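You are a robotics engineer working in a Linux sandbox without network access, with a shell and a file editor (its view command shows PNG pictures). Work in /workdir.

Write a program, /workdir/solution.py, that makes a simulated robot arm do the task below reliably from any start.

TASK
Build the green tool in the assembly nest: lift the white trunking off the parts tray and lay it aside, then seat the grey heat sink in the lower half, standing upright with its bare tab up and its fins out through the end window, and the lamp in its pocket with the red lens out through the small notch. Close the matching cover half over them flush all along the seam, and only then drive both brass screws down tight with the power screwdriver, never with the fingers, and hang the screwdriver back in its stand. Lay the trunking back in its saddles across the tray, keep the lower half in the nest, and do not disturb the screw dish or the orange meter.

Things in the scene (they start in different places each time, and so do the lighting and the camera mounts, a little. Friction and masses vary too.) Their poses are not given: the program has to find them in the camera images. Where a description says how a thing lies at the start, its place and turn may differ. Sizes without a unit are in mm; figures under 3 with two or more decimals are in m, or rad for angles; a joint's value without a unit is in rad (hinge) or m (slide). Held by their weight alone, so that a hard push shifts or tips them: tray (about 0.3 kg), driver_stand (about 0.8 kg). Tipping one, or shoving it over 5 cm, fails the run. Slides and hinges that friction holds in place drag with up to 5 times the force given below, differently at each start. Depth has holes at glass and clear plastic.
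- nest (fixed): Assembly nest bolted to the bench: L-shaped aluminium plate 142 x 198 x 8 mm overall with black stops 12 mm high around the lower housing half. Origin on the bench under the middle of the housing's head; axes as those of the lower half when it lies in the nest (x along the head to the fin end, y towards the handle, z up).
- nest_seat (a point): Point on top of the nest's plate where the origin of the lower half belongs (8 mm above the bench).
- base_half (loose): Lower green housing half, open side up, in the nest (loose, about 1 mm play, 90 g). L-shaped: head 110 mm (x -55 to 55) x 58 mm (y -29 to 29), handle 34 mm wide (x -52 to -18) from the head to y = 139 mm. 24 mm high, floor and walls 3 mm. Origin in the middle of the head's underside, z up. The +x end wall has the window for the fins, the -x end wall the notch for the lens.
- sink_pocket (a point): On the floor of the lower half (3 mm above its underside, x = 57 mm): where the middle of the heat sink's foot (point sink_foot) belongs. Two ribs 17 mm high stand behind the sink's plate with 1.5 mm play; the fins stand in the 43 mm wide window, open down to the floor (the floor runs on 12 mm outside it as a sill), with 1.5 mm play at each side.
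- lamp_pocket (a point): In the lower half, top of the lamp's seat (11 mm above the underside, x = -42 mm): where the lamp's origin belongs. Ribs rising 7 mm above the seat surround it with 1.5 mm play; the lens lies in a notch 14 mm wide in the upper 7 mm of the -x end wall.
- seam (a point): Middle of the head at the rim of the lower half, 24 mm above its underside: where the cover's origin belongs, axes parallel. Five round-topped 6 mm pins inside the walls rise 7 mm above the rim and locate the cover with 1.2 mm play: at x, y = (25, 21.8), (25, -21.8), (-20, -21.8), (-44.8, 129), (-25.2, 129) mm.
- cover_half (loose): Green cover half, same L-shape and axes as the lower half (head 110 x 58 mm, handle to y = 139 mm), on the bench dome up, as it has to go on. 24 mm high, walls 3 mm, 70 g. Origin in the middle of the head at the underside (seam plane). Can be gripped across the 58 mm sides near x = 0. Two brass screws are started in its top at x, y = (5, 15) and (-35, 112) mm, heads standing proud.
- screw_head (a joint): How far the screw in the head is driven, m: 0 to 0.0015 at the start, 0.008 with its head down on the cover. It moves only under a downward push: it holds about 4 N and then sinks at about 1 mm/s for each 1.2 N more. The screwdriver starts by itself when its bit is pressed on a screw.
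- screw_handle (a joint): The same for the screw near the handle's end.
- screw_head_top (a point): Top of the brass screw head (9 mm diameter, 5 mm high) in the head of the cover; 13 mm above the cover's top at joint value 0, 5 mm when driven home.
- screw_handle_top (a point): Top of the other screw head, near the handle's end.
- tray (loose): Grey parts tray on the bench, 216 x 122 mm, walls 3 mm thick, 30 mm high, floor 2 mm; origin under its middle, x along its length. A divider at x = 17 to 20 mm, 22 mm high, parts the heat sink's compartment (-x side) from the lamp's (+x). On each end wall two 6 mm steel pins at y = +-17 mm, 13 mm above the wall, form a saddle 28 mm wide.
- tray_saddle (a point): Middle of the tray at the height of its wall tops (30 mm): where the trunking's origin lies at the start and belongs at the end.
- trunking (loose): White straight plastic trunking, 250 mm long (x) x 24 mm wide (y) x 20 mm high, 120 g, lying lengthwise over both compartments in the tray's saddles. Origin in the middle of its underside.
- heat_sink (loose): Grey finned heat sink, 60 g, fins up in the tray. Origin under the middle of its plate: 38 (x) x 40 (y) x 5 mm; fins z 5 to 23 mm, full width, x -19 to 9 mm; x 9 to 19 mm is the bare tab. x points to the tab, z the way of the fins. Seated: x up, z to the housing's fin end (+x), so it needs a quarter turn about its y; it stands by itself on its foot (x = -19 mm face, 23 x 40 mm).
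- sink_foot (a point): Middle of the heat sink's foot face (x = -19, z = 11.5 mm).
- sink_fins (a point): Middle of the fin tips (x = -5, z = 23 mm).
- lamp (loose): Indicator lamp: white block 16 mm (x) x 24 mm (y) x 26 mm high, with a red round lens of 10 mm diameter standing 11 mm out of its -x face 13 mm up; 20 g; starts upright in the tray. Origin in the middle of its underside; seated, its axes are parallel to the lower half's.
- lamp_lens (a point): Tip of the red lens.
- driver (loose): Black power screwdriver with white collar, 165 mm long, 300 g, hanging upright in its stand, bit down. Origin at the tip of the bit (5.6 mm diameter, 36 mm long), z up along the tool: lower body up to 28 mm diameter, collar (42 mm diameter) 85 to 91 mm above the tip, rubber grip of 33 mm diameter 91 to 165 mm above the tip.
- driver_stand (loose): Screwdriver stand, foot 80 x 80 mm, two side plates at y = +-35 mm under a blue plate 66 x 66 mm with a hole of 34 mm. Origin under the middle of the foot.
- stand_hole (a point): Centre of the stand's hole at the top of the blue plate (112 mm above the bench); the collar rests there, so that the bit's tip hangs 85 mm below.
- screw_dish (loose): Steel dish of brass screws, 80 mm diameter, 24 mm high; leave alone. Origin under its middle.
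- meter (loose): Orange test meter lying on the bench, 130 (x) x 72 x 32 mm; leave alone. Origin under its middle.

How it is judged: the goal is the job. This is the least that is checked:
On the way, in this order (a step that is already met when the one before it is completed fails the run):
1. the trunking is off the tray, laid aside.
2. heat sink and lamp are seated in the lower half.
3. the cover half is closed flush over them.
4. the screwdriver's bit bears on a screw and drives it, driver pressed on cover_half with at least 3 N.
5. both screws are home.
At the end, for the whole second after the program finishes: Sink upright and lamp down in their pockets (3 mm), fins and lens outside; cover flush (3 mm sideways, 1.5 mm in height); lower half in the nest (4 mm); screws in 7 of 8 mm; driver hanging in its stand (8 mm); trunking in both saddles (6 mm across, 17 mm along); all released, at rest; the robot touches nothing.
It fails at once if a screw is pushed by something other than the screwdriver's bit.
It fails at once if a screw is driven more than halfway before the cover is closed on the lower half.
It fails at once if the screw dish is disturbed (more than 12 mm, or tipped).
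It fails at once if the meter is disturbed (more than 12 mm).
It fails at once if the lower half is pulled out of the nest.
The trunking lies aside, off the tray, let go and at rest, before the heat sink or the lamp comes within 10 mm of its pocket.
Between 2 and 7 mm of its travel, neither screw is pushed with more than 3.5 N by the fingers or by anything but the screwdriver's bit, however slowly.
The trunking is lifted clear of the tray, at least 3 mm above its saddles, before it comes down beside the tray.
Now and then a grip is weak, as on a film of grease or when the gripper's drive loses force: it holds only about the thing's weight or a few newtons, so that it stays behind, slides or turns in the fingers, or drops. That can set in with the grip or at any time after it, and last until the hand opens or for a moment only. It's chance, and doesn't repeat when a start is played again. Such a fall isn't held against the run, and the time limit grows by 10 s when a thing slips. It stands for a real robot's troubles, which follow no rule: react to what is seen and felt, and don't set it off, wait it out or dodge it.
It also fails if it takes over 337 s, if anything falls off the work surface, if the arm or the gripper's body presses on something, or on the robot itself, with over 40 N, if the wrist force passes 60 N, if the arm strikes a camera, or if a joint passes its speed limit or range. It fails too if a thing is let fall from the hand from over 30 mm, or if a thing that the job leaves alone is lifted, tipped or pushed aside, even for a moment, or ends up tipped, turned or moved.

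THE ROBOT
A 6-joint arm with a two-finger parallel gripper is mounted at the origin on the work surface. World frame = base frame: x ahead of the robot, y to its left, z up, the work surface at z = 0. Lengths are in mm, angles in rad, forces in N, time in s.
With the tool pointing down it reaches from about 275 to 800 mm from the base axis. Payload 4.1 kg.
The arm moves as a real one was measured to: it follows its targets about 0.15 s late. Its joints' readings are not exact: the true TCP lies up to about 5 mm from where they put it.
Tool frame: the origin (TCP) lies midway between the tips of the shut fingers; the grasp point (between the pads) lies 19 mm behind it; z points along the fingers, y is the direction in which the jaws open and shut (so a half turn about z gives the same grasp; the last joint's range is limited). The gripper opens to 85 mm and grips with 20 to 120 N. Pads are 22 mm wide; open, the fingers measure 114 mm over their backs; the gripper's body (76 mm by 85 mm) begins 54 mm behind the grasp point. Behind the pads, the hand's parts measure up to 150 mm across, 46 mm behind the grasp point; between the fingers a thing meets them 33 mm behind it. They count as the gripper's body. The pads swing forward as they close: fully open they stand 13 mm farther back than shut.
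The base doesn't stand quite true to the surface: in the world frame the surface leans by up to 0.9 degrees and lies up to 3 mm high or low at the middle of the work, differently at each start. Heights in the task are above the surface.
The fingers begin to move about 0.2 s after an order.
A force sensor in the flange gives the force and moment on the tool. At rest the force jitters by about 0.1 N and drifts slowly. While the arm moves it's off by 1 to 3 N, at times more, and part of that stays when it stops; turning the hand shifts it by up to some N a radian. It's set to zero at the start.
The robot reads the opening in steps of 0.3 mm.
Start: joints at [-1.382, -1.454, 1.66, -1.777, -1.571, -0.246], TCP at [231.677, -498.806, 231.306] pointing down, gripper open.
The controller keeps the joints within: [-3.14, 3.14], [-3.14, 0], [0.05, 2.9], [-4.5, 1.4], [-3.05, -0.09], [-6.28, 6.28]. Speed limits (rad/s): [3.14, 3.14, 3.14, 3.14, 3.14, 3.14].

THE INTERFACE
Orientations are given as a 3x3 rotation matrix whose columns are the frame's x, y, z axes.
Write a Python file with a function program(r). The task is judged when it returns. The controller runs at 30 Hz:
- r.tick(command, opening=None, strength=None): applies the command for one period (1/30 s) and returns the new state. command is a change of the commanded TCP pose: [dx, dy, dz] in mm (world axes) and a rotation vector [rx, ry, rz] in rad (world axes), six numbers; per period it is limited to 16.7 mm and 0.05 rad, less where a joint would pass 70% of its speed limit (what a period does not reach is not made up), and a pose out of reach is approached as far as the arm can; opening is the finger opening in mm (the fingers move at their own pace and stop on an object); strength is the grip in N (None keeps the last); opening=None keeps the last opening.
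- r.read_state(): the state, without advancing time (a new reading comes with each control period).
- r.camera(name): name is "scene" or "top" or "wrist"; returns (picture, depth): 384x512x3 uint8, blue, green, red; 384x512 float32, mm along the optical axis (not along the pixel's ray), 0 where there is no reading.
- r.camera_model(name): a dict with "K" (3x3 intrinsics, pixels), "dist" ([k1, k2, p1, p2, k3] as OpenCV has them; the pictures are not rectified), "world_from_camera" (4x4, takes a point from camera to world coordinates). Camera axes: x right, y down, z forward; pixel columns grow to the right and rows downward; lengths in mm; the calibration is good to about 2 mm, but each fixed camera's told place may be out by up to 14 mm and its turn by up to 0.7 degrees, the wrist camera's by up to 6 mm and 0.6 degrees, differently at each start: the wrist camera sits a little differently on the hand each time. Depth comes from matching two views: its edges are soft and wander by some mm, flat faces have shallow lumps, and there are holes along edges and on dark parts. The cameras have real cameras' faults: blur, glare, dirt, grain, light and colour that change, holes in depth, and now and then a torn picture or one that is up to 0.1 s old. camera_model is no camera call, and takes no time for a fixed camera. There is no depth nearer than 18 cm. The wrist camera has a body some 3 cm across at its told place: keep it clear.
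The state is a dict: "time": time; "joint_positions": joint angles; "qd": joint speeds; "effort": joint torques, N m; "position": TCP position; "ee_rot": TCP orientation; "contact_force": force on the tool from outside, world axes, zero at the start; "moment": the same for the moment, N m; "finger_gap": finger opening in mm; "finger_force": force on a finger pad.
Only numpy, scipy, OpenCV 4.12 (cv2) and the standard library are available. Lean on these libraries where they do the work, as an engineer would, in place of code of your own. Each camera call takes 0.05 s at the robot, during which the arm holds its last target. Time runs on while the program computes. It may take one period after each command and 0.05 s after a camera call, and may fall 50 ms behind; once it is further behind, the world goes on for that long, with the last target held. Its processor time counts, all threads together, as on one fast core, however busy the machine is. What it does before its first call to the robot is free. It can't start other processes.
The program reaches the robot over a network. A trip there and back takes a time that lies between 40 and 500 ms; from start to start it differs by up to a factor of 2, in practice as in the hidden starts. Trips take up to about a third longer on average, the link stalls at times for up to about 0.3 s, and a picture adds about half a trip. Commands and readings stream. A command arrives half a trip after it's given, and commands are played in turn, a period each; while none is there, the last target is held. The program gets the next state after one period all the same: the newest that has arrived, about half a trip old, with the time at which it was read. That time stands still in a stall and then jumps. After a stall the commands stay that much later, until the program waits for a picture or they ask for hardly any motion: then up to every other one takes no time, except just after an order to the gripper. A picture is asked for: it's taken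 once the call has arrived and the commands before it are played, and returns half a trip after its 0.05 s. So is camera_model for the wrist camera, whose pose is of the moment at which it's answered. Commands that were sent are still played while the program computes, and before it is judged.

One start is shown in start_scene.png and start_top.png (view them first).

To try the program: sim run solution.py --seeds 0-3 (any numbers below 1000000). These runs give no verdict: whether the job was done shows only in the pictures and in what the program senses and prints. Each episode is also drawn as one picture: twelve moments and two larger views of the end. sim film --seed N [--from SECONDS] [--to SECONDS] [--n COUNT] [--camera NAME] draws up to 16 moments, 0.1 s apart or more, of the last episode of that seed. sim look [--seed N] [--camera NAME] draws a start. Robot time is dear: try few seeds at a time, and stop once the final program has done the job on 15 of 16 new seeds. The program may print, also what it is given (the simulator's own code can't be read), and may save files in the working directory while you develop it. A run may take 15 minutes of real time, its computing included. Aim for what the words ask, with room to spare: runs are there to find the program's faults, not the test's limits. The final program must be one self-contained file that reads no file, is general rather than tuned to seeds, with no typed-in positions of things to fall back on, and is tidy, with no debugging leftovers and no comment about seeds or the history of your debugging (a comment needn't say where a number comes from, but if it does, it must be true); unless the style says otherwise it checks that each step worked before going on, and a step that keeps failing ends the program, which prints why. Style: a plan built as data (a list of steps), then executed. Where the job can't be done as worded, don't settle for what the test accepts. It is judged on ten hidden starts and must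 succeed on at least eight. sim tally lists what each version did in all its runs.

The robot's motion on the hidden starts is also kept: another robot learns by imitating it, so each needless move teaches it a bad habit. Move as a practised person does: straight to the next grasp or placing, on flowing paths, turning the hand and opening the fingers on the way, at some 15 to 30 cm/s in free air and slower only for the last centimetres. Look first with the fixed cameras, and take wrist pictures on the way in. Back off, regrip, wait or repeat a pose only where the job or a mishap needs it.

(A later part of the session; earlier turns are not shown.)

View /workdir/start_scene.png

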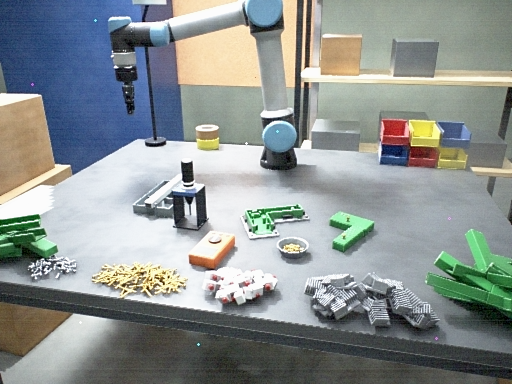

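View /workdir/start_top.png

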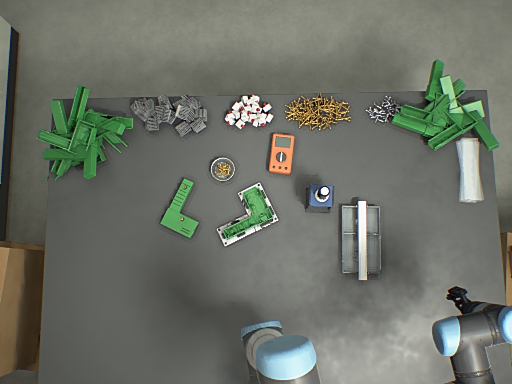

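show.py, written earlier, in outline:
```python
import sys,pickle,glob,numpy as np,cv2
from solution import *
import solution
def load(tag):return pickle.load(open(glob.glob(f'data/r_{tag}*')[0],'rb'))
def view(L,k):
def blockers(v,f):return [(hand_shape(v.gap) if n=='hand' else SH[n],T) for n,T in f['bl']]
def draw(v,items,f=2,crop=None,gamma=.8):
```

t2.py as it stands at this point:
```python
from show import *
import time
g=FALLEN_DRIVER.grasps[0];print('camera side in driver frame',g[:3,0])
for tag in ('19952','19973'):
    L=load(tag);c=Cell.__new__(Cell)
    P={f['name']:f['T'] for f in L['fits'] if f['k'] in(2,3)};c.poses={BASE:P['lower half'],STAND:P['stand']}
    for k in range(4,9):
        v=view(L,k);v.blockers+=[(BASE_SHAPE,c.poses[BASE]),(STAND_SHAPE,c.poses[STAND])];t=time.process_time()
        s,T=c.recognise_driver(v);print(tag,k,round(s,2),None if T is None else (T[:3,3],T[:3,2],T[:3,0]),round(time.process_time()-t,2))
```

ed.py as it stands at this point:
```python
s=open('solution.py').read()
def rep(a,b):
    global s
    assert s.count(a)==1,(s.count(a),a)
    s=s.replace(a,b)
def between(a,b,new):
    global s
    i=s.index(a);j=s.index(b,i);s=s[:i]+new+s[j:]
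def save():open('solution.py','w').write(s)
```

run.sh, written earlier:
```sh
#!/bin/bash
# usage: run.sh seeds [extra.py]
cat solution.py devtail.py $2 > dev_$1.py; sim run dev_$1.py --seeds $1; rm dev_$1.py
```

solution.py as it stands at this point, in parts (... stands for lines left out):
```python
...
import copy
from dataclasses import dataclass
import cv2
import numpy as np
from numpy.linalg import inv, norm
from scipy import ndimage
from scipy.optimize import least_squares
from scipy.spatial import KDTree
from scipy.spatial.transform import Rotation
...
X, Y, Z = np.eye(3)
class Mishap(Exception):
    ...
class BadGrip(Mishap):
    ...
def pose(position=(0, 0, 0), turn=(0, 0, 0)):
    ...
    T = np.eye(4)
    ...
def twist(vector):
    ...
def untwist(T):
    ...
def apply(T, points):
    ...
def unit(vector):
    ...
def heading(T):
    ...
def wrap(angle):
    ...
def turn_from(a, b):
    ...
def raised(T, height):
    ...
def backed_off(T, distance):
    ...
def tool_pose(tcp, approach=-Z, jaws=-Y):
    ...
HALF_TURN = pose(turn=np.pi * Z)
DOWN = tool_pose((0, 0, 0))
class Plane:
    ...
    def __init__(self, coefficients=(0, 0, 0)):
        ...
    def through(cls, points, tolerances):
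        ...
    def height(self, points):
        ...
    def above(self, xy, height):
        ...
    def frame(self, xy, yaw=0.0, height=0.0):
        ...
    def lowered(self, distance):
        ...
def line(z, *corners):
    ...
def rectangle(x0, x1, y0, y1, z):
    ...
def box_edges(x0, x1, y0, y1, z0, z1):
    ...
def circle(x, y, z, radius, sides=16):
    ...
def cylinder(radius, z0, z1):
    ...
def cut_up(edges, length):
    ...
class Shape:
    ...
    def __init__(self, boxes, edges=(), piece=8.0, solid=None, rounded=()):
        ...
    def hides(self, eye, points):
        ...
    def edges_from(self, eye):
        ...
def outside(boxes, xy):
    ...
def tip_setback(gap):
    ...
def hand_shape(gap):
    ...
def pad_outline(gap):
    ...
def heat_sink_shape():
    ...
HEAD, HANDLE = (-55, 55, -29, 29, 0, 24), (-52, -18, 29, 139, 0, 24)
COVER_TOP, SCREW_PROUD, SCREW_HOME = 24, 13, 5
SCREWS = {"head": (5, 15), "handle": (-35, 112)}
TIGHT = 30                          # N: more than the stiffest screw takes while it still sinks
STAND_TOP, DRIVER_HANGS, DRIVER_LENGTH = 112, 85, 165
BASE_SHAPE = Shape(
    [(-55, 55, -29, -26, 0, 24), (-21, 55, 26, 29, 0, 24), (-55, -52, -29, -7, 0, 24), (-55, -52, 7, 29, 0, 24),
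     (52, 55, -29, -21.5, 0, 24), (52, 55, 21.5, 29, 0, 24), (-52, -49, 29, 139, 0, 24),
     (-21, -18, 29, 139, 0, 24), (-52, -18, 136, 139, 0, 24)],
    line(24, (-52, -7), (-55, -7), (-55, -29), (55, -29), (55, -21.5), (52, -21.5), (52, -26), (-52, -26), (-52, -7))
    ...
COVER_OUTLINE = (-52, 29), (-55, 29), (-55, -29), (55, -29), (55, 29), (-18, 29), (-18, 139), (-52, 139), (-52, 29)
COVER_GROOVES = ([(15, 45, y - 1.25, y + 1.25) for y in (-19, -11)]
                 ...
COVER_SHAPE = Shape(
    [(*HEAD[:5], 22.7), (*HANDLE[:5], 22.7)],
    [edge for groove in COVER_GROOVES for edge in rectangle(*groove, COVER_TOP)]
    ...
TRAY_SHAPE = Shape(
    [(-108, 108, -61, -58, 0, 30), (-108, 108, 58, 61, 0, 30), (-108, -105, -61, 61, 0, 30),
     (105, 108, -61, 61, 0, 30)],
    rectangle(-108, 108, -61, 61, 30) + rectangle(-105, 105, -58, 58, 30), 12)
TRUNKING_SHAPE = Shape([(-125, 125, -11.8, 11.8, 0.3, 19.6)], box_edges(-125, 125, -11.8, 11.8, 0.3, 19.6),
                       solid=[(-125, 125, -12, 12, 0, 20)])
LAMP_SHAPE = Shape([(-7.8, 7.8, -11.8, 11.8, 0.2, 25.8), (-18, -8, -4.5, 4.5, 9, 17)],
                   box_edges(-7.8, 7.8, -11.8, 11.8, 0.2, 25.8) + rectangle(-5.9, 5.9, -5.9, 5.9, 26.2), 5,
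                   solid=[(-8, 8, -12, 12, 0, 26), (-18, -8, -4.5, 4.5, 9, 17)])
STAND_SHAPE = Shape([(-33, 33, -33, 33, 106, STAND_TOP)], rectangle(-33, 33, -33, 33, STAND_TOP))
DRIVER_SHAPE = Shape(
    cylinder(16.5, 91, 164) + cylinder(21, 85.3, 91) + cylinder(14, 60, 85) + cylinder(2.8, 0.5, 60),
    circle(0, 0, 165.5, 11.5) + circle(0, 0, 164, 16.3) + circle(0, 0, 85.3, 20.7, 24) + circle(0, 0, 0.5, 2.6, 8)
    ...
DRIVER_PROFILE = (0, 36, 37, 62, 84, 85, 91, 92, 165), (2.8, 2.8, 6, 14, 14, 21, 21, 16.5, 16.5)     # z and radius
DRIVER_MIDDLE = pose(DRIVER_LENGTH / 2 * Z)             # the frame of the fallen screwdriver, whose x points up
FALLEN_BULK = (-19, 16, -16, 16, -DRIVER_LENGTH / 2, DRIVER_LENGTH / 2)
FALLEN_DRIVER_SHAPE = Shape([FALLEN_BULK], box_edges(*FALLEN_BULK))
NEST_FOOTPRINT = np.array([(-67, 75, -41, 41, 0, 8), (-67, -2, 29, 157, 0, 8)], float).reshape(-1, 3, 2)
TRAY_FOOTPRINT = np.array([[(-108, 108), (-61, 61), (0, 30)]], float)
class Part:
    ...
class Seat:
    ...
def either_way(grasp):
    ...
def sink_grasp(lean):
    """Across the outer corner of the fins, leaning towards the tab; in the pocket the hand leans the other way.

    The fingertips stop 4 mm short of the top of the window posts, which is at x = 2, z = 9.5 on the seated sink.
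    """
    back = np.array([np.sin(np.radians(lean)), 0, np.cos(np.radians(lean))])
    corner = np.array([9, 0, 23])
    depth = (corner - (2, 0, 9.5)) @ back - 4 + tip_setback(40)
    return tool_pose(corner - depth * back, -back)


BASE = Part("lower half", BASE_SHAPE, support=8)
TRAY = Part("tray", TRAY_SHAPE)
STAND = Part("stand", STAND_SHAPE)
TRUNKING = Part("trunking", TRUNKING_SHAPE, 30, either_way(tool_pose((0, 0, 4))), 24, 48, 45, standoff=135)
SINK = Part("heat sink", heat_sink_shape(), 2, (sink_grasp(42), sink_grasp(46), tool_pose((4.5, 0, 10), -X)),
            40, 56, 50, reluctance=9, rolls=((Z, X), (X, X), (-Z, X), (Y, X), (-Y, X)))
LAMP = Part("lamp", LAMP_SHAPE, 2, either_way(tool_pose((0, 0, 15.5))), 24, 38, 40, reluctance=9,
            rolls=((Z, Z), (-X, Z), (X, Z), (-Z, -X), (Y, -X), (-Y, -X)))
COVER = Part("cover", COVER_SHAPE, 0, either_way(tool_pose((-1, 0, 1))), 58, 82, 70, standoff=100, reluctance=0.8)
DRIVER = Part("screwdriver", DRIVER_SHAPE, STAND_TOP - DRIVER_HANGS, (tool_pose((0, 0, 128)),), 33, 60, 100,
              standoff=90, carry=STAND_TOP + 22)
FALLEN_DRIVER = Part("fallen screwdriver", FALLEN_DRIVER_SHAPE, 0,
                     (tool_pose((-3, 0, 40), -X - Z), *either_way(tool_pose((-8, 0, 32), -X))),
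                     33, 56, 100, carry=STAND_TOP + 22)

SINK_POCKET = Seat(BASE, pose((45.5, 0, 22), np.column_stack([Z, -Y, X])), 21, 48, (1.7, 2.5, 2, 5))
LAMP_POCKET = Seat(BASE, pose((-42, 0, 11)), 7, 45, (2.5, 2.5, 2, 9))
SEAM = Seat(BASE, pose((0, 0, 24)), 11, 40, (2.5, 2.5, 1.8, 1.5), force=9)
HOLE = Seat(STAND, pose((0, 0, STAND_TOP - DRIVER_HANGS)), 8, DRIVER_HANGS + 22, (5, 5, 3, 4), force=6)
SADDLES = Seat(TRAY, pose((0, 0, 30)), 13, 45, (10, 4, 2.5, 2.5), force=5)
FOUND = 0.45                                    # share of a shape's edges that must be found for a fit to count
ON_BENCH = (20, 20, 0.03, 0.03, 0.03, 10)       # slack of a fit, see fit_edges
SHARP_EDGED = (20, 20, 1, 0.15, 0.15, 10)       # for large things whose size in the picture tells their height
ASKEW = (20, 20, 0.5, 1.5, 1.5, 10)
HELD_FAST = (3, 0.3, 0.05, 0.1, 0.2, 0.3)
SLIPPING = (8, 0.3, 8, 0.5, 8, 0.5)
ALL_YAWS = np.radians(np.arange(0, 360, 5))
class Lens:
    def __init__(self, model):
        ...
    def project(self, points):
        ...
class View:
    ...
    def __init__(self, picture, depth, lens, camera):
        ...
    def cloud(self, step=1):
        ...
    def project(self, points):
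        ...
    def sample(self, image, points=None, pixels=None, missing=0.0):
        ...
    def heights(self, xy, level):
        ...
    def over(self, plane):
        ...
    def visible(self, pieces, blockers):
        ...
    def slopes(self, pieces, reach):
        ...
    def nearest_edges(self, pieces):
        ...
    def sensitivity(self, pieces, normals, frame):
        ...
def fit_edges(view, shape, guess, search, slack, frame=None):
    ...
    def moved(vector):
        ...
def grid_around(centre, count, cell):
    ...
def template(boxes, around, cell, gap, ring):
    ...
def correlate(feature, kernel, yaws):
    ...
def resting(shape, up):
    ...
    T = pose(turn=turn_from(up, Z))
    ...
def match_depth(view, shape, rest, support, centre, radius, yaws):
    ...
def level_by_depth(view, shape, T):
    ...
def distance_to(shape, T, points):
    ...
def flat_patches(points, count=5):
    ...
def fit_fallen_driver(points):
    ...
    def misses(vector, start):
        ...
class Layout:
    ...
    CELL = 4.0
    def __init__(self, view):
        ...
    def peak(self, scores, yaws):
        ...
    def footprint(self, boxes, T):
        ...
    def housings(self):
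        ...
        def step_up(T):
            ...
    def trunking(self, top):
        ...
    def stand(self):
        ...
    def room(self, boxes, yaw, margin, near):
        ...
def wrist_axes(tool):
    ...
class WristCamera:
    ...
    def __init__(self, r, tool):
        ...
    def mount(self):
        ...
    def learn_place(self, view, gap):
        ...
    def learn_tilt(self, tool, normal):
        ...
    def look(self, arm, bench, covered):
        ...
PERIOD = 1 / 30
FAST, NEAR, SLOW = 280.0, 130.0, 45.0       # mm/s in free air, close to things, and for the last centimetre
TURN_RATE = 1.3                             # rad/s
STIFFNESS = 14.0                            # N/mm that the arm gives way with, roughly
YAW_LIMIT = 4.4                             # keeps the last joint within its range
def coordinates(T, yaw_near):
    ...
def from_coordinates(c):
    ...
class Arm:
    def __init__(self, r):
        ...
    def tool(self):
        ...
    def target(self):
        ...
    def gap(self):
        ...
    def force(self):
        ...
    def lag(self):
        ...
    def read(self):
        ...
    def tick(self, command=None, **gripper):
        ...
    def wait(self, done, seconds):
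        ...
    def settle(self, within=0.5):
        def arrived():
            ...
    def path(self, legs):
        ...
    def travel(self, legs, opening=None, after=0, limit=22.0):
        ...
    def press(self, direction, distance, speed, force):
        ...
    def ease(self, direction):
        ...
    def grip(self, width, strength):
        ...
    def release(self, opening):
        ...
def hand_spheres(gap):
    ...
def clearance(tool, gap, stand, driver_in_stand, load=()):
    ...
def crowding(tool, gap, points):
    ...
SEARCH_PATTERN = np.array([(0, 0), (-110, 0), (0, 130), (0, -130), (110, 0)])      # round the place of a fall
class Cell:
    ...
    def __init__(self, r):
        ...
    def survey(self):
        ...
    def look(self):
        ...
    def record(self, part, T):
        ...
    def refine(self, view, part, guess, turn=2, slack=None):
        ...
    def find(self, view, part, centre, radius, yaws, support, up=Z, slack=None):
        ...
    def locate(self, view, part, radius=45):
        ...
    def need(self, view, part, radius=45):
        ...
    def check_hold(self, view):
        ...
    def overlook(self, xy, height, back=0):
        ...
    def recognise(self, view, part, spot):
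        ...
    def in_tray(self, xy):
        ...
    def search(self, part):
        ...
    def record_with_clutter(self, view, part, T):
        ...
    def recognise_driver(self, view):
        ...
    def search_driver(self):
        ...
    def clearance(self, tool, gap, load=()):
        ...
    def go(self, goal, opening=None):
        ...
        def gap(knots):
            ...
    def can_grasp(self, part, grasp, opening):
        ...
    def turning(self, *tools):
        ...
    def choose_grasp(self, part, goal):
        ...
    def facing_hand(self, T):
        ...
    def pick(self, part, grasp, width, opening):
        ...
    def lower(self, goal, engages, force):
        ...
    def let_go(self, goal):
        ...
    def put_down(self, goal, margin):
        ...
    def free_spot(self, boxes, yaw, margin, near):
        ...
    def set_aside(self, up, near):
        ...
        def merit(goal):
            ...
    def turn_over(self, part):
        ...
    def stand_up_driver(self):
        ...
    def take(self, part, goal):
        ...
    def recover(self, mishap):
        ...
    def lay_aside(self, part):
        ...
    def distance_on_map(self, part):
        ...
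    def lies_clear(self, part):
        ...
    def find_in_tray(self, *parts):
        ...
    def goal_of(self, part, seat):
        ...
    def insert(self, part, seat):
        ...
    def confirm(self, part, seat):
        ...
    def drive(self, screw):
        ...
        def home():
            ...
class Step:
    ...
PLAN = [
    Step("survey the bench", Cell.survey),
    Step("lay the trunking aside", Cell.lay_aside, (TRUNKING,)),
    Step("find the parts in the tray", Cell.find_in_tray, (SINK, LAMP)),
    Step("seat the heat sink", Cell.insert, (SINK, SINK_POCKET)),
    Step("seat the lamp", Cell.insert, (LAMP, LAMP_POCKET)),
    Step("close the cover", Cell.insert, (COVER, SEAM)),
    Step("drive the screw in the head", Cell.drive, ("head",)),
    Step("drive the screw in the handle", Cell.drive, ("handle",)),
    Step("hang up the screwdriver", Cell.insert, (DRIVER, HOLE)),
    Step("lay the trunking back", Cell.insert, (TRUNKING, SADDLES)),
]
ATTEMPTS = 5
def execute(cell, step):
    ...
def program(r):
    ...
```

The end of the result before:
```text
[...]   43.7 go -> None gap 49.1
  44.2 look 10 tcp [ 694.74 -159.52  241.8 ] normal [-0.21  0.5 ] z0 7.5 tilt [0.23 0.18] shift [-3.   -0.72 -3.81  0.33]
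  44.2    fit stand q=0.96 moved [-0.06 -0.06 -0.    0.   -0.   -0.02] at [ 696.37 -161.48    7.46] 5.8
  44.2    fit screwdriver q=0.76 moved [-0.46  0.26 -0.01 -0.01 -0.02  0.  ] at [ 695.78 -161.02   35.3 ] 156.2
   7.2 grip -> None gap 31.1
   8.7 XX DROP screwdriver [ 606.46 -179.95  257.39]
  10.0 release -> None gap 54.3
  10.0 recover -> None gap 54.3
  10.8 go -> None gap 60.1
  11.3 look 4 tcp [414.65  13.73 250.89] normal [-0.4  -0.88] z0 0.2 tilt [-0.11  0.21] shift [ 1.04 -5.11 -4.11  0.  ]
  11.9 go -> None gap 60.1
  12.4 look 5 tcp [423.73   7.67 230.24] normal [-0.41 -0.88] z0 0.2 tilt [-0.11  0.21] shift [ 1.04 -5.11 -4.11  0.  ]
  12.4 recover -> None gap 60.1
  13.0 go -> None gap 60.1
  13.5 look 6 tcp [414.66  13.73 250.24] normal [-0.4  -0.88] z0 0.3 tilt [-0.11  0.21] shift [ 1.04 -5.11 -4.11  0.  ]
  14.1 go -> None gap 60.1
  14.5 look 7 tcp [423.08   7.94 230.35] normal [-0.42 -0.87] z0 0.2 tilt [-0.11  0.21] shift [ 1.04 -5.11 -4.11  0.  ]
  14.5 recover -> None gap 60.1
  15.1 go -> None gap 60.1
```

```bash
cd /workdir && cat > t2.py <<'E'
from show import *
L=load('20445');c=Cell.__new__(Cell)
P={f['name']:f['T'] for f in L['fits'] if f['k'] in(2,3)};c.poses={BASE:P['lower half'],STAND:P['stand']}
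v=view(L,5);v.blockers+=[(BASE_SHAPE,c.poses[BASE]),(STAND_SHAPE,c.poses[STAND])]
s,T=c.recognise_driver(v);print(s,T)
p,ok=v.cloud(2);cl=p[ok][distance_to(FALLEN_DRIVER_SHAPE,T,p[ok])>7]
for g in FALLEN_DRIVER.grasps:
    t=T@g;print(t[2,2],t[:3,3],[clearance(x,56,c.poses[STAND],False) for x in (t,backed_off(t,60))],crowding(t,56,cl))
cv2.imwrite('m.png',draw(v,[(FALLEN_DRIVER_SHAPE,T,[])]))
E
python3 t2.py
```

```text
0.7997936016511867 [[ -0.39   0.44  -0.81 437.54]
 [  0.19   0.9    0.4  -21.89]
 [  0.9   -0.    -0.44  53.74]
 [  0.     0.     0.     1.  ]]
-0.3268309402471814 [406.42  -6.63  33.55] [-inf, -inf] 0
-0.8993785380241616 [414.84 -10.76  32.55] [-inf, -inf] 0
-0.8993785380241616 [414.84 -10.76  32.55] [-inf, -inf] 0
```

```bash
cd /workdir && cat > e1.py <<'E'
from ed import *
rep('''                     (tool_pose((-3, 0, 40), -X - Z), *either_way(tool_pose((-8, 0, 32), -X))),
''','''                     (tool_pose((-3, 0, 40), -X - Z),
                      *(grasp for lean in (0, 0.45, -0.45) for grasp in either_way(tool_pose((-7, 0, 35), lean * Z - X)))),
''')
save()
E
python3 e1.py; cat x_drop.py > xb.py; echo 'DROPS={SINK:-45,LAMP:-70,COVER:-60}; del PLAN[6:]' >> xb.py; cat x_drop.py > xd.py;  echo 'DROPS={TRUNKING:40,COVER:25}; del PLAN[6:]' >> xd.py
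(./run.sh 15 xc.py > o1.txt &  ./run.sh 20-21 xb.py > o2.txt & ./run.sh 22 xd.py > o3.txt; wait); cat o1.txt o2.txt o3.txt
```

```text
seed 15: ran (50.68 s, 0.72 s of it while the program computed)
  peaks (forces smoothed over 0.04 s; joint_speed as a share of its limit): {'wrist_N': 7.75, 'joint_speed': 0.66}
  printed:
       0.8 s  done: survey the bench
       3.4 s  done: u
       9.3 s  t: the part slipped out of the fingers
      41.8 s  done: t
      49.3 s  done: hang up the screwdriver
    The tool is assembled.
    log 20870_542_7 real 225
seed 15 drawn, picture: /workdir/pics/film_33_15.png
1 run
seed 20: ran (104.86 s, 2.73 s of it while the program computed)
  peaks (forces smoothed over 0.04 s; joint_speed as a share of its limit): {'wrist_N': 24.85, 'joint_speed': 0.55}
  printed:
       0.9 s  done: survey the bench
      10.9 s  done: lay the trunking aside
      10.9 s  done: find the parts in the tray
      23.8 s  done: seat the heat sink
      31.2 s  seat the lamp: the lamp has slid 14 mm and turned 32 degrees in the fingers
      31.3 s  seat the lamp: the part slipped out of the fingers
      45.9 s  seat the lamp: the part slipped out of the fingers
      74.8 s  seat the lamp: the lamp cannot be grasped as it lies
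     103.3 s  seat the lamp: the lamp cannot be grasped as it lies
    Stopped: could not seat the lamp in 5 attempts.
    log 21143_539_399 real 499
seed 21: ran (99.02 s, 2.64 s of it while the program computed)
  peaks (forces smoothed over 0.04 s; joint_speed as a share of its limit): {'wrist_N': 20.02, 'joint_speed': 0.58}
  printed:
       0.9 s  done: survey the bench
      11.8 s  done: lay the trunking aside
      11.8 s  done: find the parts in the tray
      25.2 s  done: seat the heat sink
      32.7 s  seat the lamp: the lamp has slid 9 mm and turned 17 degrees in the fingers
      32.8 s  seat the lamp: the part slipped out of the fingers
      55.9 s  seat the lamp: the part slipped out of the fingers
      86.1 s  seat the lamp: the lamp cannot be grasped as it lies
      97.6 s  seat the lamp: the part slipped out of the fingers
    Stopped: could not seat the lamp in 5 attempts.
    log 21157_538_227 real 511
seed 20 drawn, picture: /workdir/pics/film_34_20.png
seed 21 drawn, picture: /workdir/pics/film_34_21.png
2 run
seed 22: ran (126.47 s, 3.59 s of it while the program computed)
  peaks (forces smoothed over 0.04 s; joint_speed as a share of its limit): {'wrist_N': 18.98, 'joint_speed': 0.6}
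  printed:
       0.9 s  done: survey the bench
       9.2 s  lay the trunking aside: the part slipped out of the fingers
      13.9 s  done: lay the trunking aside
      13.9 s  done: find the parts in the tray
      28.1 s  done: seat the heat sink
      40.8 s  done: seat the lamp
      47.1 s  close the cover: the part slipped out of the fingers
      65.4 s  close the cover: the cover catches 8.4 mm above its seat
      85.3 s  close the cover: the cover catches 6.7 mm above its seat
     105.2 s  close the cover: the cover catches 7.0 mm above its seat
     125.0 s  close the cover: the cover catches 7.0 mm above its seat
    Stopped: could not close the cover in 5 attempts.
    log 21253_547_401 real 608
seed 22 drawn, picture: /workdir/pics/film_35_22.png
1 run
```

```bash
cd /workdir && python3 show.py 21253 | cut -c1-140 | awk '$1>40 && $1<80'
```

View /workdir/pics/film_35_22.png

```text
  40.2 go -> None gap 36.6
  40.8 look 10 tcp [478.86  -5.32 114.15] normal [0.02 0.34] z0 1.7 tilt [ 0.12 -0.23] shift [-2.23  1.13  1.48 -0.09]
  40.8    fit lower half q=0.87 moved [ 0.02  0.05 -0.   -0.01 -0.02  0.  ] at [520.79  -3.58   9.67] 2.2
  40.8    fit lamp q=0.96 moved [ 0.37 -0.02  0.    0.    0.01  0.27] at [479.19  -5.15  21.06] 2.5
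  42.5 go -> None gap 82.0
  43.1    fit pads q=0.85 moved [ 0.01 -0.09  0.06 -0.    0.   -0.1 ] at [-2.22  1.04  1.54] -0.2
  43.1 look 11 tcp [ 468.38 -265.47  104.35] normal [0.09 0.51] z0 3.1 tilt [ 0.12 -0.23] shift [-2.22  1.1   1.5  -0.13]
  43.1    depth cover [0.83] up [0. 0. 1.]
  43.1    fit cover q=0.64 moved [-2.02 -0.79 -0.69 -0.23  0.06  1.11] at [ 473.56 -273.29    2.51] -89.4
  45.2 grip -> None gap 56.4
  46.4 XX DROP cover [ 479.29 -240.4    72.85]
  48.0 release -> None gap 76.9
  48.0 recover -> None gap 76.9
  49.2 go -> None gap 82.0
  49.7    fit pads q=0.62 moved [-0.11 -0.04  0.12 -0.   -0.   -0.04] at [-2.33  1.06  1.62] -0.2
  49.7 look 12 tcp [523.33  16.18 240.53] normal [-0.01  0.33] z0 1.6 tilt [ 0.12 -0.23] shift [-2.23  1.1   1.51 -0.14]
  49.7    depth cover [0.31 0.24 0.27 0.25] up [0. 0. 1.]
  49.7    fit cover q=0.28 moved [ 2.96  4.08 -0.11  0.   -0.01  3.5 ] at [544.48 -41.03   1.85] 118.5
  49.7    fit cover q=0.14 moved [ 0.37  2.6   0.25 -0.01 -0.    1.2 ] at [510.19  -8.5    2.02] -153.8
  49.7    fit cover q=0.21 moved [-0.68 -1.83 -1.84  0.03 -0.02 -3.76] at [483.55  90.52  -0.64] -88.8
  49.7    fit cover q=0.40 moved [ 1.92  0.12 -0.35  0.04 -0.01 -2.89] at [517.33 -13.7    1.46] 2.1
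  49.7    depth cover [0.16 0.14 0.15 0.14] up [0. 0. 1.]
  49.7    depth cover [0.85 0.36 0.45 0.3 ] up [0. 0. 1.]
  49.7    fit cover q=0.58 moved [ 2.28 -0.63 -0.24  0.81 -0.24  0.07] at [ 484.13 -155.42    5.27] -60.0
  49.7    depth cover [0.17 0.13 0.14 0.15] up [0. 0. 1.]
  49.7    depth cover [0.17 0.17 0.17 0.14] up [0. 0. 1.]
  49.7    depth cover [0.26 0.21 0.18 0.16] up [0. 0. 1.]
  49.7    fit cover q=0.22 moved [-1.32  0.22 -0.08  1.05  1.64  1.08] at [621.82  -4.57 -21.8 ] 116.1
  49.7    fit cover q=0.17 moved [-2.9   3.29  0.11  0.8   1.73  1.9 ] at [594.82  13.95 -14.84] -168.3
  52.7 go -> None gap 82.0
  53.3    fit pads q=0.88 moved [-0.09  0.04  0.17  0.    0.    0.02] at [-2.32  1.14  1.68] -0.1
  53.3 look 13 tcp [ 477.41 -154.42  106.04] normal [0.04 0.43] z0 2.5 tilt [ 0.12 -0.23] shift [-2.26  1.11  1.56 -0.13]
  53.3    fit cover q=0.73 moved [-0.52 -0.68 -1.57 -0.07  0.25 -0.92] at [ 483.29 -155.32    3.56] -60.9
  55.3 grip -> None gap 56.4
  57.1 go -> None gap 56.4
  57.7 look 14 tcp [519.72  -3.48  74.6 ] normal [0.01 0.35] z0 1.6 tilt [ 0.12 -0.23] shift [-2.26  1.11  1.56 -0.13]
  57.7    fit cover q=0.51 moved [ 0.48 -0.38 -0.    0.   -0.13 -0.2 ] at [521.19  -3.04  73.6 ] 2.4
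  57.7    fit cover q=0.52 moved [ 0.07 -0.1   0.76  0.01 -0.65 -0.18] at [520.77  -3.34  72.83] 2.4
  57.7    fit cover q=0.34 moved [-2.47  0.04  3.58  0.49 14.07 -0.64] at [515.03  -3.76  81.42] 2.9
  57.7    fit cover q=0.40 moved [ 0.62 -0.06  7.17  0.09  9.54 -0.56] at [519.15  -3.44  78.1 ] 2.7
  57.7    fit cover q=0.32 moved [-1.    0.01  9.01  0.02  2.24 -0.49] at [519.12  -3.5   76.45] 2.7
  57.7    fit cover q=0.26 moved [ 1.24  0.11  4.01  0.32 -0.58 -0.23] at [522.08  -3.51  81.58] 2.5
  57.7    fit cover q=0.25 moved [-0.95  0.09  6.21  0.32 -6.56 -0.12] at [521.21  -3.54  79.38] 2.3
  57.7    fit cover q=0.13 moved [-0.53  0.    5.43 -0.07 -2.61 -0.02] at [520.99  -3.38  80.5 ] 2.4
  57.7    fit cover q=0.13 moved [-1.29 -0.2   3.09  0.08 -3.59 -0.23] at [520.52  -3.21  83.04] 2.6
  57.7    fit cover q=0.17 moved [ 7.83  0.09 -5.9  -0.02  7.69 -0.13] at [528.09  -3.21  79.19] 2.2
  57.7    fit cover q=0.33 moved [-1.6  -0.09 -5.21  0.09  8.63 -0.45] at [518.9   -3.39  78.63] 2.6
  57.7    fit cover q=0.54 moved [-0.93 -0.23 -0.7  -0.16  6.96  0.16] at [519.74  -3.26  74.25] 2.0
  57.7    fit cover q=0.52 moved [ 0.07 -0.1   0.76  0.01 -0.64 -0.18] at [520.77  -3.35  72.82] 2.4
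  57.7    fit cover q=0.42 moved [-3.01  0.15  3.11 -0.45 -6.74 -0.12] at [517.78  -3.73  70.54] 2.4
  57.7    fit cover q=0.29 moved [ 7.42  0.03  8.83  0.23  7.68 -0.19] at [528.49  -3.22  65.35] 2.5
  57.7    fit cover q=0.26 moved [ 7.02  0.21  9.51  0.19 -1.81 -0.28] at [528.1   -3.41  64.68] 2.6
  57.7    fit cover q=0.16 moved [-4.77 -0.13  0.33  0.07  0.29  0.27] at [515.39  -3.58  60.91] 1.8
  57.7    fit cover q=0.19 moved [-7.88  0.13  5.55 -0.26 -4.7   0.26] at [511.37  -4.1   55.76] 1.7
  57.7    fit cover q=0.25 moved [-3.64 -0.36 -3.73 -0.55 -1.12 -0.12] at [516.63  -3.41  65.15] 2.2
  57.7    fit cover q=0.41 moved [-6.38  0.   -7.22 -0.58  5.54  0.03] at [515.6   -3.8   68.98] 2.3
  57.7    fit cover q=0.36 moved [-6.16 -0.21 -5.82 -0.39 -2.8   0.28] at [514.09  -3.62  67.57] 2.0
  57.7    fit cover q=0.34 moved [ 5.85  0.14 -0.05 -0.06  4.17 -0.35] at [527.77  -3.37  62.18] 2.7
  57.7    fit cover q=0.26 moved [ 5.45  0.22  0.58  0.17 -2.14 -0.03] at [526.08  -3.48  61.61] 2.3
  59.6 press -> True gap 56.4
  59.6 lower -> 8.34836756093142 gap 56.4
  60.4 go -> None gap 56.4
  60.9 look 15 tcp [519.25  -3.87  74.59] normal [-0.01  0.34] z0 1.6 tilt [ 0.12 -0.23] shift [-2.26  1.11  1.56 -0.13]
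  60.9    fit cover q=0.58 moved [-0.07 -0.05  0.    0.01 -0.12  0.06] at [520.65  -3.4   73.59] 2.2
  60.9    fit cover q=0.57 moved [-0.44 -0.15 -0.52 -0.27 -1.15  0.35] at [520.26  -3.32  74.08] 1.9
  62.5 press -> True gap 56.4
  62.5 lower -> 8.324765775636894 gap 56.4
  63.3 go -> None gap 56.4
  63.8 look 16 tcp [519.32  -3.91  74.59] normal [-0.    0.33] z0 1.6 tilt [ 0.12 -0.23] shift [-2.26  1.11  1.56 -0.13]
  63.8    fit cover q=0.58 moved [-0.04 -0.01 -0.    0.01 -0.09  0.04] at [520.68  -3.42  73.59] 2.2
  63.8    fit cover q=0.53 moved [-0.34 -0.12 -0.56 -0.25 -1.01  0.29] at [520.36  -3.34  74.13] 1.9
  65.4 press -> True gap 56.4
  65.4 lower -> 8.359514704922766 gap 56.4
  67.4 go -> None gap 56.4
  70.2 press -> True gap 56.4
  70.2 lower -> 1.869922549246405 gap 56.4
  70.7 release -> None gap 69.5
  70.7 recover -> None gap 69.5
  71.7 go -> None gap 75.0
  72.4    fit pads q=0.87 moved [ 0.05 -0.06 -0.04 -0.    0.   -0.06] at [-2.21  1.04  1.52] -0.2
  72.4 look 17 tcp [ 474.1  -271.49  103.49] normal [0.09 0.5 ] z0 3.2 tilt [ 0.12 -0.23] shift [-2.25  1.1   1.55 -0.14]
  72.4    fit cover q=0.64 moved [-0.6  -0.1   0.06 -0.02  0.15 -0.1 ] at [ 473.46 -272.69    2.61] -89.5
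  74.3 grip -> None gap 56.4
  76.6 go -> None gap 56.4
  77.2 look 18 tcp [519.72  -3.47  74.6 ] normal [-0.02  0.34] z0 1.6 tilt [ 0.12 -0.23] shift [-2.25  1.1   1.55 -0.14]
  77.2    fit cover q=0.59 moved [ 0.03 -0.18  0.01  0.03 -0.15  0.02] at [520.74  -3.25  73.59] 2.2
  77.2    fit cover q=0.47 moved [ 0.16 -0.16  0.26  0.26 -0.12 -0.02] at [520.87  -3.27  73.34] 2.2
  78.9 press -> True gap 56.4
  79.0 lower -> 6.864865263018971 gap 56.4
  79.7 go -> None gap 56.4
```

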